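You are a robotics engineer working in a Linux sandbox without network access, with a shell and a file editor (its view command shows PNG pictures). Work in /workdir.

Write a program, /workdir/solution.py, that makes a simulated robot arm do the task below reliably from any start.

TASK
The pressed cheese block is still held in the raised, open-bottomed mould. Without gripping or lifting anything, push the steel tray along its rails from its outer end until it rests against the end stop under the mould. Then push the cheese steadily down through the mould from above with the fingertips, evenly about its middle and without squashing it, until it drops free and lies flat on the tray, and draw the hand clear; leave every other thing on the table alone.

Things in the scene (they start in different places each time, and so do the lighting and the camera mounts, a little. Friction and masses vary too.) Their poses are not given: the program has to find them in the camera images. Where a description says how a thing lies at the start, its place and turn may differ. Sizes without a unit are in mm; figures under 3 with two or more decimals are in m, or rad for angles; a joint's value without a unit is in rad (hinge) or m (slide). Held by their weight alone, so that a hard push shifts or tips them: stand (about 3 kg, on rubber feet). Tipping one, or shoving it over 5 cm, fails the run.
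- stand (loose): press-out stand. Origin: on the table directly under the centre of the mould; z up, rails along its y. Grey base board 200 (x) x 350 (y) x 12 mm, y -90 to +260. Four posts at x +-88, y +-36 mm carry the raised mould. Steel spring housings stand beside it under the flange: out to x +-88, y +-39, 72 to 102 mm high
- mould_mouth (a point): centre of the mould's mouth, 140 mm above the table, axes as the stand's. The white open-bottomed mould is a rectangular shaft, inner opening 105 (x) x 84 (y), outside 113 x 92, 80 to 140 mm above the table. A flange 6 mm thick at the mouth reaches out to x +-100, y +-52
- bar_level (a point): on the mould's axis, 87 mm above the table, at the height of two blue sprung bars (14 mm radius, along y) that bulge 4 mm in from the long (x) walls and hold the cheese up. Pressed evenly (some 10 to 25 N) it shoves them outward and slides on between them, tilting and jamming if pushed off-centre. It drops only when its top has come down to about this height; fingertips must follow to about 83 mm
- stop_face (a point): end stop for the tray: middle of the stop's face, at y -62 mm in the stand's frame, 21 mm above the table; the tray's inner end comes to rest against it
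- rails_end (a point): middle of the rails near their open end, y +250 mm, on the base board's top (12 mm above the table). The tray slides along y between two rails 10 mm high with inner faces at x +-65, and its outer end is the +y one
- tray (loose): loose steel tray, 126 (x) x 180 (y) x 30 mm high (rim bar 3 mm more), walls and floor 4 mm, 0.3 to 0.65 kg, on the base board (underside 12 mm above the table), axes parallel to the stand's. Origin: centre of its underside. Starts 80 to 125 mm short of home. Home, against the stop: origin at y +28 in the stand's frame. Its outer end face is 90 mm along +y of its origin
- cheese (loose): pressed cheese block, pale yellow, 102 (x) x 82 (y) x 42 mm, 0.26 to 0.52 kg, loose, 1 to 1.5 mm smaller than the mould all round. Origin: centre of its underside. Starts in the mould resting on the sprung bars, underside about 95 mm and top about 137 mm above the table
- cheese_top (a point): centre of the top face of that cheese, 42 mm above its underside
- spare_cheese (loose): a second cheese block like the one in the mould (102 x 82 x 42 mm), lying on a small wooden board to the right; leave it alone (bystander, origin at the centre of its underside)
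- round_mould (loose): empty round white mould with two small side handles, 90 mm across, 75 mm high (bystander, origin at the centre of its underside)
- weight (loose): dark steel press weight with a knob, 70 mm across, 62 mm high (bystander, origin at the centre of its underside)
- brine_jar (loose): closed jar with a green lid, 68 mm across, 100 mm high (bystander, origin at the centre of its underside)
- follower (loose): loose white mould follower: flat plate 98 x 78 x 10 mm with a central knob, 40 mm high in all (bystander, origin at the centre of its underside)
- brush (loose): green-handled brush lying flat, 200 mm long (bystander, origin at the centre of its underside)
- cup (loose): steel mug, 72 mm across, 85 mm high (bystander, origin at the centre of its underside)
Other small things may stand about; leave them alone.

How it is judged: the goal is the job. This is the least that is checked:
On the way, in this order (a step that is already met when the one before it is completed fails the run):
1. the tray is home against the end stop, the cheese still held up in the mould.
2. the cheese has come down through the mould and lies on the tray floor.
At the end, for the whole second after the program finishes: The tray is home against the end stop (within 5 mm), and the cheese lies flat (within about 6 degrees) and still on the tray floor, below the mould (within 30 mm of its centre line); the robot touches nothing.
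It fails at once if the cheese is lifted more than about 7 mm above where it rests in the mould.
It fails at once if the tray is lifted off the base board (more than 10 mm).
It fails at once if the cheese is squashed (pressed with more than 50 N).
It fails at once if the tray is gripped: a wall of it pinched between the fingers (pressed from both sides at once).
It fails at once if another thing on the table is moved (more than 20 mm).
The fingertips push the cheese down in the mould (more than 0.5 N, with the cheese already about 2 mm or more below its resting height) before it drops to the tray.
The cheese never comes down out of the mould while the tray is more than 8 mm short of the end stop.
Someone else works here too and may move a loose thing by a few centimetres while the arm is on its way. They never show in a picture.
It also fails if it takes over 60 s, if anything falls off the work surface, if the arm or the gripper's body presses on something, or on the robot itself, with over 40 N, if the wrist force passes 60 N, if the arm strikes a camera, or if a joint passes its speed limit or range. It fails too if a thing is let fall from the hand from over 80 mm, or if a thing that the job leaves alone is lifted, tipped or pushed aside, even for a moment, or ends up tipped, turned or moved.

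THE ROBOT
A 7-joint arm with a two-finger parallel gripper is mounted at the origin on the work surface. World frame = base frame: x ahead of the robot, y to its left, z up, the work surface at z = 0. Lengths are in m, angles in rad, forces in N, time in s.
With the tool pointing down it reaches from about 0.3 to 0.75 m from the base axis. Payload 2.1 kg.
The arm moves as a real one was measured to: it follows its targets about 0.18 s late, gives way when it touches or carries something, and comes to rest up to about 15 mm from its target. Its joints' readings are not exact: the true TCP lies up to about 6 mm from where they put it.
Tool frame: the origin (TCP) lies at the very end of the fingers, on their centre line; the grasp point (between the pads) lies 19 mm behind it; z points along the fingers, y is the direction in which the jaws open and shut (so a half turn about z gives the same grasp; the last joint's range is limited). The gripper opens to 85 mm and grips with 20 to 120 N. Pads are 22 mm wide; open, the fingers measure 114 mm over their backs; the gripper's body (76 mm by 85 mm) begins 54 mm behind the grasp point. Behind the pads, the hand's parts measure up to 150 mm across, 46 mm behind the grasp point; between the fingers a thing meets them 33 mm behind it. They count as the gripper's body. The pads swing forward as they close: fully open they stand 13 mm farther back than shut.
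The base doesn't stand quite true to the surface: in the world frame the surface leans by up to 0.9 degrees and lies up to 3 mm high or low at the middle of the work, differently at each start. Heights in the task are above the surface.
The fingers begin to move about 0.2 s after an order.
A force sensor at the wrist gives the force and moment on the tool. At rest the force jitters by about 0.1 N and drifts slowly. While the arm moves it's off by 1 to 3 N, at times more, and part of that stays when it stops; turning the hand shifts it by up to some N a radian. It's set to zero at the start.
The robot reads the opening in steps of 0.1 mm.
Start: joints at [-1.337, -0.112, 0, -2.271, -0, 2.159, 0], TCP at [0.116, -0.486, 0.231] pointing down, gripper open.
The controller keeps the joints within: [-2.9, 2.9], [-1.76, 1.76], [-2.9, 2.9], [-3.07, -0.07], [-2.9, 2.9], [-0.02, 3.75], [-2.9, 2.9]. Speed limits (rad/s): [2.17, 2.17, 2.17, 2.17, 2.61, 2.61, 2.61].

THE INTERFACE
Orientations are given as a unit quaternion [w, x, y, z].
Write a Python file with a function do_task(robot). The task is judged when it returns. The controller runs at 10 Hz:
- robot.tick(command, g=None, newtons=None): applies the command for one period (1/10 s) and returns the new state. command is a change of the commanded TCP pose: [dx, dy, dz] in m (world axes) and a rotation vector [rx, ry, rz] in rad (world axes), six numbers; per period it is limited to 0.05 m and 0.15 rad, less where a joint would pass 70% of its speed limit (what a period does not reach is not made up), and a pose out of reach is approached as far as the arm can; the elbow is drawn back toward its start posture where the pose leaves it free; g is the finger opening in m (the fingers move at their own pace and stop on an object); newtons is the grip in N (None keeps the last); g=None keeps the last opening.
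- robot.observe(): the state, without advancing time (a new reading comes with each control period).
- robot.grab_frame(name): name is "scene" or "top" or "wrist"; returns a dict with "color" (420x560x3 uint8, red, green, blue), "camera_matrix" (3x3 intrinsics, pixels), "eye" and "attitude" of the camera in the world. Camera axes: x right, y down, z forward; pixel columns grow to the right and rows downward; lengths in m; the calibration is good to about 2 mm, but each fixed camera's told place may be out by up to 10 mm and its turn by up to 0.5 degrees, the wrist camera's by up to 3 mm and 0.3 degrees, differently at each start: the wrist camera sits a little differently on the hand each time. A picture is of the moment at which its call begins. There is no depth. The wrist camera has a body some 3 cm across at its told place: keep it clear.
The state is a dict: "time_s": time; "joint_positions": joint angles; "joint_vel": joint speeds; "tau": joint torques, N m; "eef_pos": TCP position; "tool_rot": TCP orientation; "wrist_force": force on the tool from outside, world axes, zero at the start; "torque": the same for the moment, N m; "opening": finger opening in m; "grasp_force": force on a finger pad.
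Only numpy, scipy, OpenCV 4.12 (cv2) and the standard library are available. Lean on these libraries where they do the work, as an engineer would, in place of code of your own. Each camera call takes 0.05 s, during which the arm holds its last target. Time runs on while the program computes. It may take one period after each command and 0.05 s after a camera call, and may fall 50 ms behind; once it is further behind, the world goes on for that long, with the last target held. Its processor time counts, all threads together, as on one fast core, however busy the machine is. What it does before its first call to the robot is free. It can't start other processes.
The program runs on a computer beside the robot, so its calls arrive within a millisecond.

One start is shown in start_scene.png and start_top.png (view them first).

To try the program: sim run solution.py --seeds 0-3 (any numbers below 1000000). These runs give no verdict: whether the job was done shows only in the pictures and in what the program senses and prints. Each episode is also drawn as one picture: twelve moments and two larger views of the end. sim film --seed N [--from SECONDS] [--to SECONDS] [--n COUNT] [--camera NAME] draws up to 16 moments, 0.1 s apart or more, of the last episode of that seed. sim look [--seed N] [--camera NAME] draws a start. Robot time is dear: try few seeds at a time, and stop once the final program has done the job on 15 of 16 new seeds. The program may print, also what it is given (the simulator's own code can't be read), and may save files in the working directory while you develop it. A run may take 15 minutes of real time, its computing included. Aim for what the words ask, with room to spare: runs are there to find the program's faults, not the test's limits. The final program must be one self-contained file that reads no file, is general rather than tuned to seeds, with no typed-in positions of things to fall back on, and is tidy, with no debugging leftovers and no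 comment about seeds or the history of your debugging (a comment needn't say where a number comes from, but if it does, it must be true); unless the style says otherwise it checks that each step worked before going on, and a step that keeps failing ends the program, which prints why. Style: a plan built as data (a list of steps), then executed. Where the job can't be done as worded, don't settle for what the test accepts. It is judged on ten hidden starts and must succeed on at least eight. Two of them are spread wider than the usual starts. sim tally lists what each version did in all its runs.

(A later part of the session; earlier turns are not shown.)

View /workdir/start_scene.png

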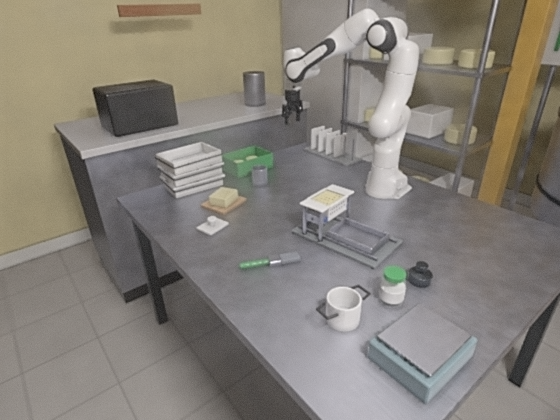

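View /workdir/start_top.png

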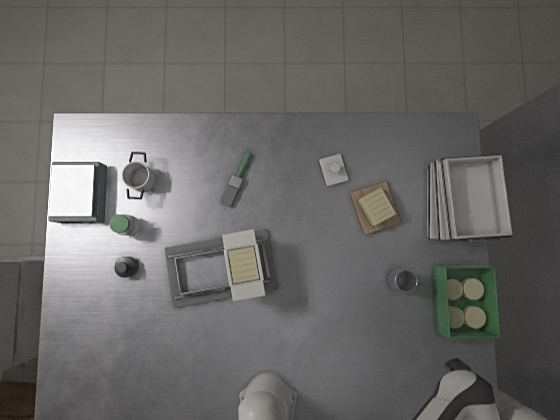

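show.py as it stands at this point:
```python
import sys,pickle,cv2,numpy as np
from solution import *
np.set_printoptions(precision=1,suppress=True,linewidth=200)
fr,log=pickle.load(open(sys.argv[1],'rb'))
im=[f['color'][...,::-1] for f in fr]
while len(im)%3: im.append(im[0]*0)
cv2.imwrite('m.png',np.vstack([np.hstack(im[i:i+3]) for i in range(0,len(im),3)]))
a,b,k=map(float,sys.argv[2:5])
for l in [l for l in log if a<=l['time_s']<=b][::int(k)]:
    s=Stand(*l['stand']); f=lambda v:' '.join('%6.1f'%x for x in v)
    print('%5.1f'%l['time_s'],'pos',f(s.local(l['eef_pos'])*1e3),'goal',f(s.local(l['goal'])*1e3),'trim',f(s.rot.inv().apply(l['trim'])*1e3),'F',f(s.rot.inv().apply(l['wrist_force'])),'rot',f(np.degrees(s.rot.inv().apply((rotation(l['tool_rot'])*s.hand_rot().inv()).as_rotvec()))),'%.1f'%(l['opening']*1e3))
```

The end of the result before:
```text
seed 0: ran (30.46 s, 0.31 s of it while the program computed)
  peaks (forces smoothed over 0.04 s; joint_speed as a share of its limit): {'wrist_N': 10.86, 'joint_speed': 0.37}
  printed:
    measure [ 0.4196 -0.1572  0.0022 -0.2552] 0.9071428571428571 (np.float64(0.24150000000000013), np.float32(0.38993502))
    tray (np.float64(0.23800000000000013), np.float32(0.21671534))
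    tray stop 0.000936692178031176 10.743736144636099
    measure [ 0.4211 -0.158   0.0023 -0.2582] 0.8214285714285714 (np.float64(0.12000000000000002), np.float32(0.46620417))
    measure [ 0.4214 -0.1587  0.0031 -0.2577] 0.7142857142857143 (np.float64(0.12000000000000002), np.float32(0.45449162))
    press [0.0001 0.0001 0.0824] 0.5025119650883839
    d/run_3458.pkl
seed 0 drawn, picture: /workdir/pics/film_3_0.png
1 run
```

```bash
cd /workdir; python3 show.py d/run_3458.pkl 3 28 1 | cut -c1-170 | awk 'NR%2==0 || $1>19'
```

View /workdir/m.png

View /workdir/pics/film_3_0.png

```text
  3.2 pos    2.6  120.7  339.4 goal    0.0  120.0  340.0 trim    3.6    0.4    3.4 F    2.2   -0.6   -0.2 rot    0.7    0.5   -0.3 0.0
  3.4 pos    1.8  121.3  341.4 goal    0.0  120.0  340.0 trim    2.6    0.1    3.4 F    2.0   -0.4    0.1 rot    0.4    0.3   -0.1 0.0
  3.6 pos    1.3  121.2  342.7 goal    0.0  120.0  340.0 trim    1.9   -0.5    2.6 F    1.7   -0.1   -0.1 rot    0.2    0.2   -0.0 0.0
  3.8 pos    2.0  127.5  339.8 goal    1.1  132.8  325.3 trim    1.5   -0.8    1.6 F    2.1   -0.7    0.3 rot    0.2    0.4    2.6 0.0
  4.0 pos    1.8  136.3  328.2 goal    1.0  151.4  292.6 trim    1.3   -1.8    0.7 F    2.0   -0.8    1.6 rot    0.3    0.8    2.5 0.0
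  4.2 pos    2.9  154.8  293.8 goal    0.8  177.4  247.1 trim    0.8   -3.2   -0.4 F    2.5   -1.0    1.3 rot    0.4    0.8    2.1 0.0
  4.4 pos    2.4  179.0  245.1 goal    0.5  206.4  196.0 trim    0.1   -4.4   -0.5 F    2.3   -0.7    0.1 rot    0.2    0.7    1.7 0.0
  4.6 pos    0.2  205.9  193.5 goal    0.3  234.4  146.8 trim   -0.4   -4.9    0.4 F    3.0    0.1   -0.4 rot   -0.2    0.4    1.2 0.0
  4.8 pos   -1.5  231.4  146.4 goal    0.1  257.2  106.8 trim   -0.1   -4.4    1.3 F    2.1   -0.5   -0.4 rot   -0.5    0.1    0.8 0.0
  5.0 pos   -3.5  253.6  107.9 goal    0.0  270.6   83.3 trim    0.7   -3.0    1.2 F    2.4   -0.4   -1.0 rot   -0.5    0.1    0.4 0.0
  5.2 pos   -7.1  266.4   83.7 goal    0.0  272.5   80.0 trim    2.5   -1.6    0.8 F    2.4   -0.4   -0.8 rot   -0.2    0.3    0.1 0.0
  5.4 pos   -5.5  268.8   79.3 goal    0.0  272.5   80.0 trim    5.4    0.1    0.9 F    2.0   -0.4   -0.1 rot   -0.1    0.2   -0.2 0.0
  5.6 pos   -1.1  269.7   81.8 goal    0.0  272.5   80.0 trim    7.1    1.5    0.9 F    2.1   -0.4   -0.0 rot   -0.1   -0.3   -0.2 0.0
  5.8 pos    0.7  270.7   82.5 goal    0.0  272.5   80.0 trim    7.3    2.5    0.0 F    2.5   -0.4   -0.0 rot   -0.2   -0.5   -0.1 0.0
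  6.1 pos    1.1  271.3   81.1 goal    0.0  272.5   79.1 trim    7.0    3.2   -0.9 F    2.4   -0.1   -0.2 rot   -0.3   -0.4   -0.0 0.0
  6.3 pos    0.7  271.0   79.0 goal    0.0  272.5   73.0 trim    6.6    3.6   -1.2 F    2.1   -0.7    0.2 rot   -0.5   -0.3    0.0 0.0
  6.5 pos    0.3  271.2   73.2 goal    0.0  272.5   62.8 trim    6.3    4.2   -1.2 F    1.9   -0.4   -0.2 rot   -0.5   -0.1    0.0 0.0
  6.7 pos    0.3  272.0   63.1 goal    0.0  272.5   51.0 trim    6.2    4.7   -1.3 F    3.0    0.0    0.4 rot   -0.3    0.0   -0.0 0.0
  6.9 pos    0.0  272.7   50.9 goal    0.0  272.5   39.7 trim    6.1    4.8   -1.4 F    2.4   -0.5    0.8 rot   -0.0    0.1   -0.1 0.0
  7.1 pos   -0.3  273.1   39.5 goal    0.0  272.5   31.3 trim    6.2    4.7   -1.3 F    1.9   -0.1    0.2 rot    0.1    0.2   -0.1 0.0
  7.3 pos   -0.6  273.2   31.3 goal    0.0  272.5   28.0 trim    6.3    4.4   -1.2 F    2.1   -0.3   -0.4 rot    0.2    0.2   -0.1 0.0
  7.5 pos   -0.5  272.9   28.2 goal    0.0  272.5   28.0 trim    6.6    4.2   -1.2 F    2.4   -0.3   -0.0 rot    0.1    0.1   -0.1 0.0
  7.7 pos    0.1  272.6   28.1 goal    0.0  267.5   28.0 trim    6.7    4.0   -1.3 F    2.4    0.2    0.1 rot   -0.0    0.0   -0.1 0.0
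  7.9 pos    2.3  268.2   27.9 goal    0.0  257.5   28.0 trim    6.5    4.0   -1.4 F    2.5    0.2    0.3 rot   -0.2   -0.1   -0.5 0.0
  8.1 pos    6.0  260.2   27.6 goal    0.0  247.5   28.0 trim    5.2    4.0   -1.3 F    2.3    0.0    0.2 rot   -0.4   -0.1   -1.1 0.0
  8.3 pos    7.5  252.4   26.1 goal    0.0  237.5   28.0 trim    2.6    4.0   -1.0 F    2.7   -0.2   -0.0 rot   -0.5   -0.1   -0.8 0.0
  8.5 pos    7.2  247.2   24.1 goal    0.0  227.5   28.0 trim   -0.5    4.0   -0.0 F    2.5    1.3    1.4 rot   -0.2   -0.1   -0.4 0.0
  8.7 pos    5.2  238.0   23.8 goal    0.0  217.5   28.0 trim   -3.2    4.0    1.6 F    2.4    0.6    0.3 rot   -0.0    0.0   -0.1 0.0
  8.9 pos    3.3  226.7   24.3 goal    0.0  207.5   28.0 trim   -5.1    4.0    3.2 F    2.9    0.3   -0.5 rot    0.0    0.1    0.0 -0.0
  9.1 pos    1.5  216.3   25.4 goal    0.0  197.5   28.0 trim   -6.2    4.0    4.6 F    2.6    0.2   -0.3 rot   -0.0    0.1    0.0 -0.0
  9.3 pos   -0.1  206.2   26.7 goal    0.0  187.5   28.0 trim   -6.6    4.0    5.5 F    3.1    0.6   -0.8 rot   -0.0    0.1    0.0 -0.0
  9.5 pos   -0.9  196.0   27.6 goal    0.0  177.5   28.0 trim   -6.5    4.0    5.9 F    2.4    0.5   -0.5 rot   -0.0    0.1    0.0 -0.0
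  9.7 pos   -1.0  185.7   27.9 goal    0.0  167.5   28.0 trim   -6.1    4.0    6.1 F    3.0    0.5   -0.7 rot   -0.0    0.1    0.0 -0.0
  9.9 pos   -1.0  175.5   27.8 goal    0.0  157.5   28.0 trim   -5.7    4.0    6.1 F    2.1    0.3   -0.7 rot   -0.0    0.1    0.0 -0.0
 10.1 pos   -0.8  165.3   27.7 goal    0.0  147.5   28.0 trim   -5.3    4.0    6.2 F    2.7    0.7   -0.6 rot   -0.0    0.1    0.0 -0.0
 10.3 pos   -0.7  155.2   27.7 goal    0.0  137.8   28.0 trim   -5.0    4.0    6.3 F    2.5    0.2   -0.6 rot   -0.0    0.1    0.0 -0.0
 10.5 pos   -0.6  145.6   27.7 goal    0.0  130.7   28.0 trim   -4.7    4.0    6.5 F    2.5    0.1   -0.8 rot   -0.0    0.1   -0.0 0.0
 10.7 pos   -0.6  138.7   27.9 goal    0.0  126.3   28.0 trim   -4.5    4.0    6.6 F    2.7    0.3   -0.3 rot    0.0    0.1    0.0 0.0
 10.9 pos   -0.6  134.8   28.1 goal    0.0  123.6   28.0 trim   -4.2    4.0    6.6 F    2.4    0.3   -0.4 rot    0.0    0.1    0.1 0.0
 11.1 pos   -0.5  132.4   28.1 goal    0.0  121.2   28.0 trim   -4.0    4.0    6.6 F    2.3    0.4   -0.8 rot    0.0    0.0    0.1 0.0
 11.3 pos   -0.4  130.3   28.1 goal    0.0  118.8   28.0 trim   -3.8    4.0    6.5 F    2.6    3.1   -1.9 rot    0.0    0.0    0.1 0.0
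 11.5 pos   -0.3  130.3   28.1 goal    0.0  116.4   28.0 trim   -3.6    4.0    6.5 F    1.8    2.4   -0.8 rot    0.1   -0.0    0.1 0.0
 11.7 pos   -0.3  130.2   28.1 goal    0.0  114.0   28.0 trim   -3.5    4.0    6.5 F    1.6    3.6   -0.8 rot    0.1   -0.0    0.1 0.0
 11.9 pos   -0.3  130.2   28.1 goal    0.0  111.6   28.0 trim   -3.4    4.0    6.4 F    2.0    4.8   -1.1 rot    0.2   -0.0    0.2 0.0
 12.1 pos   -0.3  130.1   28.1 goal    0.0  109.2   28.0 trim   -3.3    4.0    6.4 F    1.8    6.2   -1.0 rot    0.2   -0.0    0.2 0.0
 12.3 pos   -0.3  130.1   28.1 goal    0.0  106.8   28.0 trim   -3.2    4.0    6.4 F    1.4    7.3   -1.1 rot    0.2   -0.0    0.2 0.0
 12.5 pos   -0.3  130.0   28.1 goal    0.0  104.4   28.0 trim   -3.0    4.0    6.4 F    1.4    8.6   -0.9 rot    0.2   -0.0    0.2 0.0
 12.7 pos   -0.3  130.0   28.1 goal    0.0  102.0   28.0 trim   -2.9    4.0    6.3 F    1.2    9.7   -1.1 rot    0.2   -0.0    0.2 0.0
 12.9 pos   -0.3  130.1   28.1 goal   -0.2  131.4   28.2 trim   -2.8    4.0    6.3 F    1.7    6.0   -1.1 rot    0.2   -0.0    0.2 0.0
 13.1 pos   -0.7  133.4   28.4 goal   -0.1  139.9   29.0 trim   -2.8    3.8    6.3 F    2.4   -0.3    0.0 rot    0.2   -0.1    0.5 0.0
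 13.3 pos   -1.9  142.3   29.3 goal   -0.0  148.5   29.9 trim   -2.5    2.9    6.2 F    2.3   -0.4   -0.4 rot    0.3   -0.2    0.7 0.0
 13.5 pos   -3.2  149.7   29.9 goal   -0.0  149.6   35.8 trim   -1.6    2.1    6.1 F    1.6    0.0   -0.3 rot    0.3   -0.2    0.5 0.0
 13.7 pos   -1.9  151.0   37.3 goal   -0.0  147.4   74.1 trim   -0.4    1.6    5.8 F    2.0   -0.0   -1.2 rot    0.4   -0.4    0.2 0.0
 13.9 pos    1.8  151.5   72.8 goal   -0.0  144.1  129.1 trim    0.0    0.8    5.6 F    2.2   -0.6   -1.4 rot    0.3   -0.2    0.2 0.0
 14.1 pos    4.9  149.8  131.2 goal    0.0  141.3  178.5 trim   -1.1   -1.0    5.9 F    1.4   -0.1    1.3 rot    0.2   -0.3   -0.0 0.0
 14.3 pos    2.1  146.0  183.1 goal   -0.0  140.0  200.0 trim   -2.9   -3.3    4.7 F    2.5    0.1    1.9 rot    0.3   -0.5   -0.4 0.0
 14.5 pos   -2.2  140.5  203.3 goal    0.0  116.2  209.9 trim   -3.3   -5.0    3.1 F    1.9    1.0    0.8 rot    0.3   -0.5   -0.9 0.0
 14.7 pos   -2.2  112.4  208.4 goal    0.0   67.2  230.3 trim   -2.3   -4.5    1.9 F    2.3    0.8   -0.7 rot   -0.2    0.1   -1.6 0.0
 14.9 pos    1.1   62.3  225.3 goal   -0.0   26.6  247.2 trim   -1.8   -2.8    3.1 F    2.4   -1.8   -0.8 rot   -0.3    0.2   -1.6 0.0
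 15.1 pos    1.2   26.3  244.0 goal    0.0   20.0  250.0 trim   -2.3   -1.2    5.0 F    1.7   -1.6    0.8 rot    0.0   -0.1   -1.2 0.0
 15.3 pos   -0.1   21.8  249.6 goal    0.0   20.0  250.0 trim   -2.6   -1.4    5.9 F    2.2   -0.2    0.2 rot    0.1   -0.2   -0.4 0.0
 15.5 pos   -0.7   23.0  249.5 goal    0.0   20.0  250.0 trim   -2.5   -2.3    6.1 F    2.1   -0.4   -0.1 rot    0.1   -0.1    0.2 0.0
 15.8 pos   -2.6   22.2  249.5 goal   -1.6   19.7  247.0 trim   -2.2   -3.5    6.3 F    2.3   -0.2   -0.1 rot   -0.1   -0.0    0.5 0.0
 16.0 pos   -2.8   19.9  249.2 goal   -1.2   15.1  227.9 trim   -1.8   -4.1    6.4 F    2.5   -0.3    0.7 rot   -0.1    0.0    0.5 0.0
 16.2 pos   -2.9   14.1  236.9 goal   -0.7    8.5  200.4 trim   -1.2   -4.0    4.7 F    2.6   -0.4    0.7 rot   -0.2    0.3    0.3 0.0
 16.4 pos   -1.5    7.2  206.7 goal   -0.2    2.6  175.7 trim   -0.6   -3.6    1.2 F    1.7   -1.5    0.3 rot   -0.4    0.5    0.2 0.0
 16.6 pos   -0.8    1.2  177.4 goal    0.0    0.0  165.0 trim   -0.4   -3.0   -0.8 F    2.2   -0.2   -1.2 rot   -0.6    0.6    0.2 0.0
 16.8 pos   -0.1   -2.0  164.7 goal    0.0    0.0  165.0 trim   -0.2   -2.5   -1.3 F    2.5   -0.2   -0.4 rot   -0.7    0.6    0.2 0.0
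 17.0 pos    1.1   -2.9  164.6 goal    0.0    0.0  165.0 trim   -0.2   -1.5   -1.1 F    2.3   -0.5    0.3 rot   -0.7    0.3    0.3 0.0
 17.2 pos    1.7   -2.6  164.8 goal    0.0    0.0  165.0 trim   -0.7   -0.4   -0.9 F    2.4   -0.5    0.1 rot   -0.7    0.2    0.3 0.0
 17.4 pos    1.7   -1.5  164.4 goal    0.0    0.0  165.0 trim   -1.5    0.5   -0.8 F    2.2   -0.5   -0.2 rot   -0.4    0.1    0.2 0.0
 17.6 pos    1.4   -0.7  163.9 goal    0.0    0.0  165.0 trim   -2.1    1.1   -0.5 F    2.2   -0.5   -0.4 rot   -0.2    0.1    0.1 0.0
 18.0 pos    0.6    0.2  162.4 goal   -0.3    0.4  159.2 trim   -2.6    1.3   -0.0 F    2.1   -0.3    0.2 rot   -0.0    0.1    0.0 0.0
 18.2 pos   -0.5    0.5  159.5 goal   -0.0    0.1  151.5 trim   -3.0    1.4    0.6 F    2.3   -0.4   -0.1 rot    0.0   -0.1    0.0 0.0
 18.4 pos   -2.4    0.7  155.2 goal    0.0    0.0  150.0 trim   -2.6    1.3    0.1 F    2.3   -0.5    0.4 rot    0.1   -0.3    0.0 0.0
 18.6 pos   -2.7    0.5  153.1 goal    0.0    0.0  150.0 trim   -1.6    1.0   -1.4 F    2.0   -0.5    0.6 rot    0.1   -0.2    0.0 0.0
 18.8 pos   -2.5    0.4  151.6 goal    0.0    0.0  150.0 trim   -0.6    0.8   -2.5 F    2.2   -0.3    0.3 rot    0.0   -0.2    0.0 0.0
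 19.0 pos   -2.4    0.4  150.1 goal    0.0    0.0  150.0 trim    0.4    0.7   -3.0 F    2.4   -0.4    0.1 rot    0.0   -0.1    0.0 0.0
 19.1 pos   -2.4    0.3  149.5 goal    0.0    0.0  150.0 trim    0.9    0.6   -3.0 F    2.3   -0.5    0.3 rot    0.0   -0.1    0.0 0.0
 19.2 pos   -2.4    0.3  149.2 goal    0.0    0.0  150.0 trim    1.4    0.5   -2.9 F    2.3   -0.4    0.1 rot    0.0   -0.1   -0.0 0.0
 19.3 pos   -2.4    0.3  149.0 goal    0.0    0.0  150.0 trim    1.9    0.5   -2.8 F    2.3   -0.2    0.0 rot   -0.0   -0.1   -0.0 0.0
 19.4 pos   -2.4    0.2  148.9 goal    0.0    0.0  150.0 trim    2.3    0.4   -2.5 F    2.2   -0.4   -0.2 rot   -0.0   -0.1   -0.0 0.0
 19.5 pos   -2.4    0.3  148.9 goal    0.0    0.0  150.0 trim    2.8    0.4   -2.3 F    2.3   -0.3    0.1 rot   -0.0   -0.1   -0.0 0.0
 19.6 pos   -2.4    0.3  148.9 goal    0.0    0.0  150.0 trim    3.3    0.3   -2.1 F    2.5   -0.3    0.2 rot   -0.0   -0.1   -0.0 0.0
 19.7 pos   -2.4    0.2  148.9 goal    0.0    0.0  150.0 trim    3.8    0.3   -1.9 F    2.3   -0.1    0.1 rot   -0.0   -0.1   -0.0 0.0
 19.8 pos   -2.4    0.2  148.9 goal    0.0    0.0  150.0 trim    4.2    0.2   -1.7 F    2.4   -0.2   -0.1 rot   -0.0   -0.1   -0.0 0.0
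 19.9 pos   -2.4    0.2  148.9 goal    0.0    0.0  148.5 trim    4.7    0.2   -1.5 F    2.4   -0.3    0.2 rot   -0.0   -0.1   -0.0 0.0
 20.0 pos   -2.2    0.2  148.7 goal    0.0    0.0  147.0 trim    5.2    0.1   -1.5 F    2.3   -0.3    0.4 rot   -0.0   -0.1   -0.0 0.0
 20.1 pos   -1.9    0.2  147.9 goal    0.0    0.0  145.5 trim    5.7    0.1   -1.5 F    2.5   -0.2    0.1 rot   -0.0   -0.1   -0.0 0.0
 20.2 pos   -1.6    0.2  146.5 goal    0.0    0.0  144.0 trim    6.0    0.0   -1.5 F    2.5   -0.4    0.2 rot   -0.0   -0.1    0.0 0.0
 20.3 pos   -1.3    0.2  144.8 goal    0.0    0.0  142.5 trim    6.4   -0.0   -1.5 F    2.4   -0.2    0.1 rot   -0.0   -0.1    0.0 0.0
 20.4 pos   -1.0    0.1  143.1 goal    0.0    0.0  141.0 trim    6.6   -0.1   -1.5 F    2.1   -0.4   -0.0 rot    0.0   -0.0    0.0 0.0
 20.5 pos   -0.7    0.1  141.5 goal    0.0    0.0  139.5 trim    6.8   -0.1   -1.5 F    2.3   -0.3    0.1 rot    0.0   -0.0    0.0 0.0
 20.6 pos   -0.4    0.1  140.0 goal    0.0    0.0  138.0 trim    7.0   -0.1   -1.5 F    2.5   -0.2    0.0 rot    0.0    0.0    0.0 0.0
 20.7 pos   -0.1    0.0  138.6 goal    0.0    0.0  136.5 trim    7.1   -0.1   -1.5 F    2.5   -0.3   -0.2 rot    0.0    0.0    0.0 0.0
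 20.8 pos    0.2    0.0  137.2 goal    0.0    0.0  135.0 trim    7.1   -0.1   -1.5 F    1.2   -0.0    4.1 rot    0.0    0.0    0.0 0.0
 20.9 pos    0.5    0.0  137.2 goal    0.0    0.0  133.5 trim    7.1   -0.1   -1.5 F    0.7   -0.1    2.9 rot    0.0   -0.0    0.0 0.0
 21.0 pos    0.5    0.0  137.1 goal    0.0    0.0  132.0 trim    7.0   -0.1   -1.5 F    0.6   -0.0    3.6 rot    0.0   -0.0    0.0 0.0
 21.1 pos    0.5    0.0  137.1 goal    0.0    0.0  130.5 trim    6.9   -0.1   -1.5 F    0.4   -0.1    4.4 rot    0.0   -0.0    0.0 0.0
 21.2 pos    0.5    0.0  137.1 goal    0.0    0.0  129.0 trim    6.8   -0.1   -1.5 F   -0.1   -0.1    5.3 rot    0.0   -0.0    0.0 0.0
 21.3 pos    0.5    0.0  137.0 goal    0.0    0.0  127.5 trim    6.7   -0.1   -1.5 F   -0.1   -0.1    5.5 rot    0.0   -0.0    0.0 0.0
 21.4 pos    0.7   -0.0  136.3 goal    0.0    0.0  126.0 trim    6.6   -0.1   -1.5 F   -0.2    0.0    5.1 rot    0.0   -0.0    0.0 -0.0
 21.5 pos    0.4   -0.1  134.8 goal    0.0    0.0  124.5 trim    6.4   -0.1   -1.5 F   -5.1    0.5    7.2 rot    0.0    0.1    0.0 -0.0
 21.6 pos    0.2   -0.2  132.7 goal    0.0    0.0  123.0 trim    6.3   -0.1   -1.5 F   -2.3   -0.0    6.2 rot    0.0    0.2    0.0 -0.0
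 21.7 pos    0.1   -0.2  131.0 goal    0.0    0.0  121.5 trim    6.3   -0.1   -1.5 F   -1.0    0.1    4.2 rot    0.0    0.3    0.0 -0.0
 21.8 pos    0.2   -0.2  129.0 goal    0.0    0.0  120.0 trim    6.3   -0.0   -1.5 F   -0.0    0.3    2.3 rot    0.0    0.3    0.0 -0.0
 21.9 pos    1.6   -0.3  125.9 goal    0.0    0.0  118.5 trim    6.2    0.0   -1.5 F    2.6   -0.4    0.6 rot    0.0    0.2    0.0 -0.0
 22.0 pos    3.2   -0.2  122.2 goal    0.0    0.0  117.0 trim    5.9    0.1   -1.5 F    2.4    0.3    0.0 rot   -0.0    0.0    0.0 0.0
 22.1 pos    3.8   -0.2  119.2 goal    0.0    0.0  115.5 trim    5.3    0.1   -1.5 F    2.3   -0.2    0.2 rot   -0.0    0.0    0.0 0.0
 22.2 pos    4.2   -0.2  117.3 goal    0.0    0.0  114.0 trim    4.5    0.1   -1.5 F    2.1   -0.1   -0.2 rot   -0.0    0.0    0.0 0.0
 22.3 pos    4.4   -0.2  116.1 goal    0.0    0.0  112.5 trim    3.7    0.2   -1.5 F    2.2   -0.2    0.1 rot   -0.0    0.0   -0.0 0.0
 22.4 pos    4.5   -0.3  115.1 goal    0.0    0.0  111.0 trim    2.8    0.2   -1.5 F    2.2    0.1    0.2 rot   -0.0    0.0   -0.0 0.0
 22.5 pos    4.1   -0.3  113.9 goal    0.0    0.0  109.5 trim    1.9    0.3   -1.5 F    2.2    0.1    0.2 rot    0.0    0.0   -0.0 0.0
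 22.6 pos    3.4   -0.3  112.5 goal    0.0    0.0  108.0 trim    1.1    0.3   -1.5 F    2.4   -0.4    0.2 rot    0.0    0.0   -0.0 0.0
 22.7 pos    2.5   -0.2  110.9 goal    0.0    0.0  106.5 trim    0.4    0.4   -1.5 F    2.2   -0.3    0.2 rot    0.0    0.0    0.0 0.0
 22.8 pos    1.7   -0.1  109.4 goal    0.0    0.0  105.0 trim   -0.1    0.4   -1.5 F    2.1   -0.2    0.3 rot    0.0    0.0    0.0 0.0
 22.9 pos    1.0   -0.0  107.9 goal    0.0    0.0  103.5 trim   -0.4    0.4   -1.5 F    2.5    0.2    0.0 rot    0.0    0.0    0.0 0.0
 23.0 pos    0.5    0.1  106.4 goal    0.0    0.0  102.0 trim   -0.6    0.4   -1.5 F    1.9   -0.1    0.0 rot    0.0   -0.0    0.0 0.0
 23.1 pos    0.2    0.1  105.0 goal    0.0    0.0  100.5 trim   -0.8    0.4   -1.5 F    2.1   -0.6    0.5 rot    0.0   -0.0    0.0 0.0
 23.2 pos   -0.0    0.1  103.5 goal    0.0    0.0   99.0 trim   -0.8    0.4   -1.5 F    2.0   -0.2    0.2 rot    0.0   -0.0    0.0 0.0
 23.3 pos   -0.2    0.1  102.0 goal    0.0    0.0   97.5 trim   -0.8    0.4   -1.5 F    2.1   -0.3    0.3 rot    0.0   -0.0    0.0 0.0
 23.4 pos   -0.2    0.1  100.5 goal    0.0    0.0   96.0 trim   -0.7    0.4   -1.5 F    2.3   -0.1    0.2 rot    0.0   -0.0    0.0 0.0
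 23.5 pos   -0.2    0.1   99.0 goal    0.0    0.0   94.5 trim   -0.7    0.3   -1.5 F    2.2   -0.2    0.4 rot    0.0   -0.0    0.0 0.0
 23.6 pos   -0.2    0.1   97.5 goal    0.0    0.0   93.0 trim   -0.7    0.3   -1.5 F    2.6   -0.1    0.2 rot    0.0   -0.0    0.0 0.0
 23.7 pos   -0.1    0.1   96.0 goal    0.0    0.0   91.5 trim   -0.6    0.3   -1.5 F    2.1   -0.5   -0.0 rot    0.0   -0.0    0.0 0.0
 23.8 pos   -0.1    0.1   94.5 goal    0.0    0.0   90.0 trim   -0.6    0.3   -1.5 F    2.3   -0.2    0.3 rot    0.0   -0.0    0.0 0.0
 23.9 pos   -0.0    0.1   93.0 goal    0.0    0.0   88.5 trim   -0.6    0.3   -1.5 F    2.4   -0.2    0.1 rot    0.0   -0.0    0.0 0.0
 24.0 pos    0.0    0.1   91.5 goal    0.0    0.0   87.0 trim   -0.6    0.3   -1.5 F    2.6   -0.0    0.0 rot    0.0   -0.0    0.0 0.0
 24.1 pos    0.1    0.1   90.0 goal    0.0    0.0   85.5 trim   -0.6    0.3   -1.5 F    2.2   -0.2   -0.3 rot    0.0   -0.0    0.0 0.0
 24.2 pos    0.1    0.1   88.4 goal    0.0    0.0   84.0 trim   -0.6    0.2   -1.5 F    2.3   -0.2    0.3 rot    0.0   -0.0    0.0 0.0
 24.3 pos    0.1    0.1   86.9 goal    0.0    0.0   82.5 trim   -0.6    0.2   -1.5 F    2.7   -0.2    0.1 rot    0.0   -0.0    0.0 0.0
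 24.4 pos    0.1    0.1   85.4 goal    0.0    0.0   81.0 trim   -0.6    0.2   -1.5 F    2.2   -0.3    0.2 rot    0.0    0.0    0.0 0.0
 24.5 pos    0.1    0.1   83.9 goal    0.0    0.0   79.5 trim   -0.7    0.2   -1.5 F    2.1   -0.6    0.2 rot    0.0    0.0    0.0 0.0
 24.6 pos    0.1    0.1   82.4 goal    0.0    0.0   78.0 trim   -0.7    0.2   -1.5 F    2.1   -0.1    0.4 rot    0.0   -0.0    0.0 0.0
 24.7 pos    0.1    0.1   81.0 goal    0.1    0.1   82.4 trim   -0.7    0.2   -1.5 F    2.1    0.1    0.1 rot    0.0    0.0    0.0 0.0
 24.8 pos   -0.0    0.1   80.6 goal    0.1    0.1   82.4 trim   -0.7    0.2   -1.2 F    2.0   -0.1    0.5 rot    0.0    0.0    0.0 0.0
 24.9 pos   -0.0    0.0   80.6 goal    0.1    0.1   82.4 trim   -0.7    0.2   -0.8 F    2.2   -0.0   -0.1 rot    0.0    0.0    0.0 0.0
 25.0 pos   -0.0    0.1   80.6 goal    0.1    0.1   83.9 trim   -0.6    0.2   -0.5 F    2.1   -0.2    0.4 rot    0.0    0.0    0.0 0.0
 25.1 pos   -0.0    0.1   80.6 goal    0.1    0.1   88.0 trim   -0.6    0.2   -0.1 F    2.0   -0.2    0.1 rot    0.0    0.0    0.0 0.0
 25.2 pos    0.1    0.0   80.9 goal    0.1    0.1   94.3 trim   -0.6    0.2    0.3 F    2.0   -0.5   -0.1 rot    0.0   -0.0    0.0 0.0
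 25.3 pos    1.1   -0.1   83.0 goal    0.1    0.1  102.2 trim   -0.6    0.2    0.8 F    2.6   -0.7   -0.3 rot   -0.0   -0.2   -0.0 0.0
 25.4 pos    1.5   -0.2   87.9 goal    0.1    0.0  111.3 trim   -0.8    0.2    1.8 F    2.1   -0.4   -0.2 rot   -0.0   -0.4   -0.0 0.0
 25.5 pos    1.0   -0.2   95.7 goal    0.0    0.0  121.2 trim   -1.1    0.3    3.1 F    1.8   -0.0   -0.6 rot    0.0   -0.4   -0.0 0.0
 25.6 pos    0.6   -0.0  106.1 goal    0.0    0.0  131.3 trim   -1.3    0.3    4.4 F    2.4   -0.1   -0.6 rot    0.0   -0.4   -0.0 0.0
 25.7 pos    0.5    0.1  118.1 goal    0.0    0.0  141.1 trim   -1.4    0.3    5.4 F    1.7    0.1   -0.3 rot    0.1   -0.4   -0.0 0.0
 25.8 pos    0.5    0.2  130.2 goal    0.0    0.0  150.2 trim   -1.5    0.3    6.1 F    2.1    0.1    1.0 rot    0.1   -0.4   -0.0 0.0
 25.9 pos    0.3    0.4  141.6 goal    0.0    0.0  158.2 trim   -1.6    0.3    6.3 F    2.4   -0.1    0.4 rot    0.1   -0.4   -0.0 0.0
 26.0 pos    0.1    0.5  151.5 goal    0.0    0.0  164.4 trim   -1.6    0.2    6.2 F    2.3   -0.5    0.9 rot    0.2   -0.4   -0.0 0.0
 26.1 pos   -0.2    0.6  159.4 goal    0.0    0.0  168.5 trim   -1.6    0.1    5.9 F    2.0   -0.7    0.7 rot    0.2   -0.3   -0.0 0.0
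 26.2 pos   -0.4    0.7  165.1 goal    0.0    0.0  170.0 trim   -1.6    0.0    5.7 F    2.8   -0.7   -0.2 rot    0.2   -0.3    0.0 0.0
 26.3 pos   -0.6    0.8  168.5 goal    0.0    1.5  175.9 trim   -1.5   -0.1    5.5 F    2.2   -0.4    0.1 rot    0.2   -0.2    0.0 0.0
 26.4 pos   -0.8    1.3  171.2 goal   -0.0    5.2  190.7 trim   -1.4   -0.3    5.5 F    2.2   -1.0   -0.8 rot    0.2   -0.1    0.1 0.0
 26.5 pos   -0.6    2.7  177.6 goal    0.0   10.0  210.0 trim   -1.2   -0.5    5.3 F    2.2   -0.5   -1.1 rot    0.2    0.2    0.3 0.0
 26.6 pos    0.2    5.2  190.6 goal    0.0   14.8  229.3 trim   -1.1   -0.8    5.0 F    2.5   -0.2   -1.1 rot    0.2    0.3    0.6 0.0
 26.7 pos    1.4    8.3  209.0 goal   -0.0   18.5  244.1 trim   -1.1   -0.8    5.0 F    1.9    1.2    0.4 rot    0.1    0.3    1.1 0.0
 26.8 pos    1.9   11.2  228.5 goal   -0.0   20.0  250.0 trim   -1.4   -0.5    5.2 F    2.2   -0.9    0.1 rot   -0.0    0.1    1.4 0.0
 26.9 pos    1.5   13.6  243.7 goal   -0.0   20.0  250.0 trim   -1.8    0.3    5.3 F    1.2   -0.1    1.4 rot   -0.2   -0.2    1.4 0.0
 27.0 pos    0.5   14.9  251.2 goal   -0.0   20.0  250.0 trim   -2.1    1.2    5.4 F    2.0   -0.3    1.4 rot   -0.3   -0.4    1.3 0.0
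 27.1 pos   -0.4   15.6  252.4 goal   -0.0   20.0  250.0 trim   -2.2    2.3    5.2 F    2.4   -0.1    0.3 rot   -0.3   -0.4    1.1 0.0
 27.2 pos   -0.9   16.0  252.3 goal   -0.0   20.0  250.0 trim   -2.1    3.1    4.7 F    2.2   -0.4   -0.1 rot   -0.3   -0.3    0.8 0.0
 27.3 pos   -1.2   16.4  252.2 goal   -0.0   20.0  250.0 trim   -1.9    3.9    4.2 F    2.5   -0.0   -0.3 rot   -0.3   -0.2    0.6 0.0
 27.4 pos   -1.4   17.1  252.1 goal   -0.0   25.5  250.0 trim   -1.7    4.7    3.8 F    2.3   -0.7    0.1 rot   -0.3   -0.1    0.3 0.0
 27.5 pos   -1.3   19.7  252.1 goal    0.0   39.8  250.0 trim   -1.4    5.3    3.4 F    2.6   -0.8    0.6 rot   -0.2   -0.1    0.2 0.0
 27.6 pos   -0.8   28.1  252.0 goal   -0.0   59.4  250.0 trim   -1.2    5.3    3.0 F    2.4   -1.4    0.5 rot   -0.1   -0.1    0.0 0.0
 27.7 pos   -0.5   43.6  251.9 goal   -0.0   80.6  250.0 trim   -1.0    4.8    2.6 F    1.9   -1.2    0.5 rot    0.0   -0.1    0.0 0.0
 27.8 pos   -0.8   64.0  251.7 goal   -0.0  100.2  250.0 trim   -0.9    4.1    2.2 F    2.9    0.1    0.5 rot    0.1   -0.1    0.2 0.0
 27.9 pos   -2.2   85.2  251.3 goal   -0.0  114.5  250.0 trim   -0.7    3.1    1.8 F    3.7   -0.5   -0.1 rot    0.0   -0.1    0.3 0.0
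```

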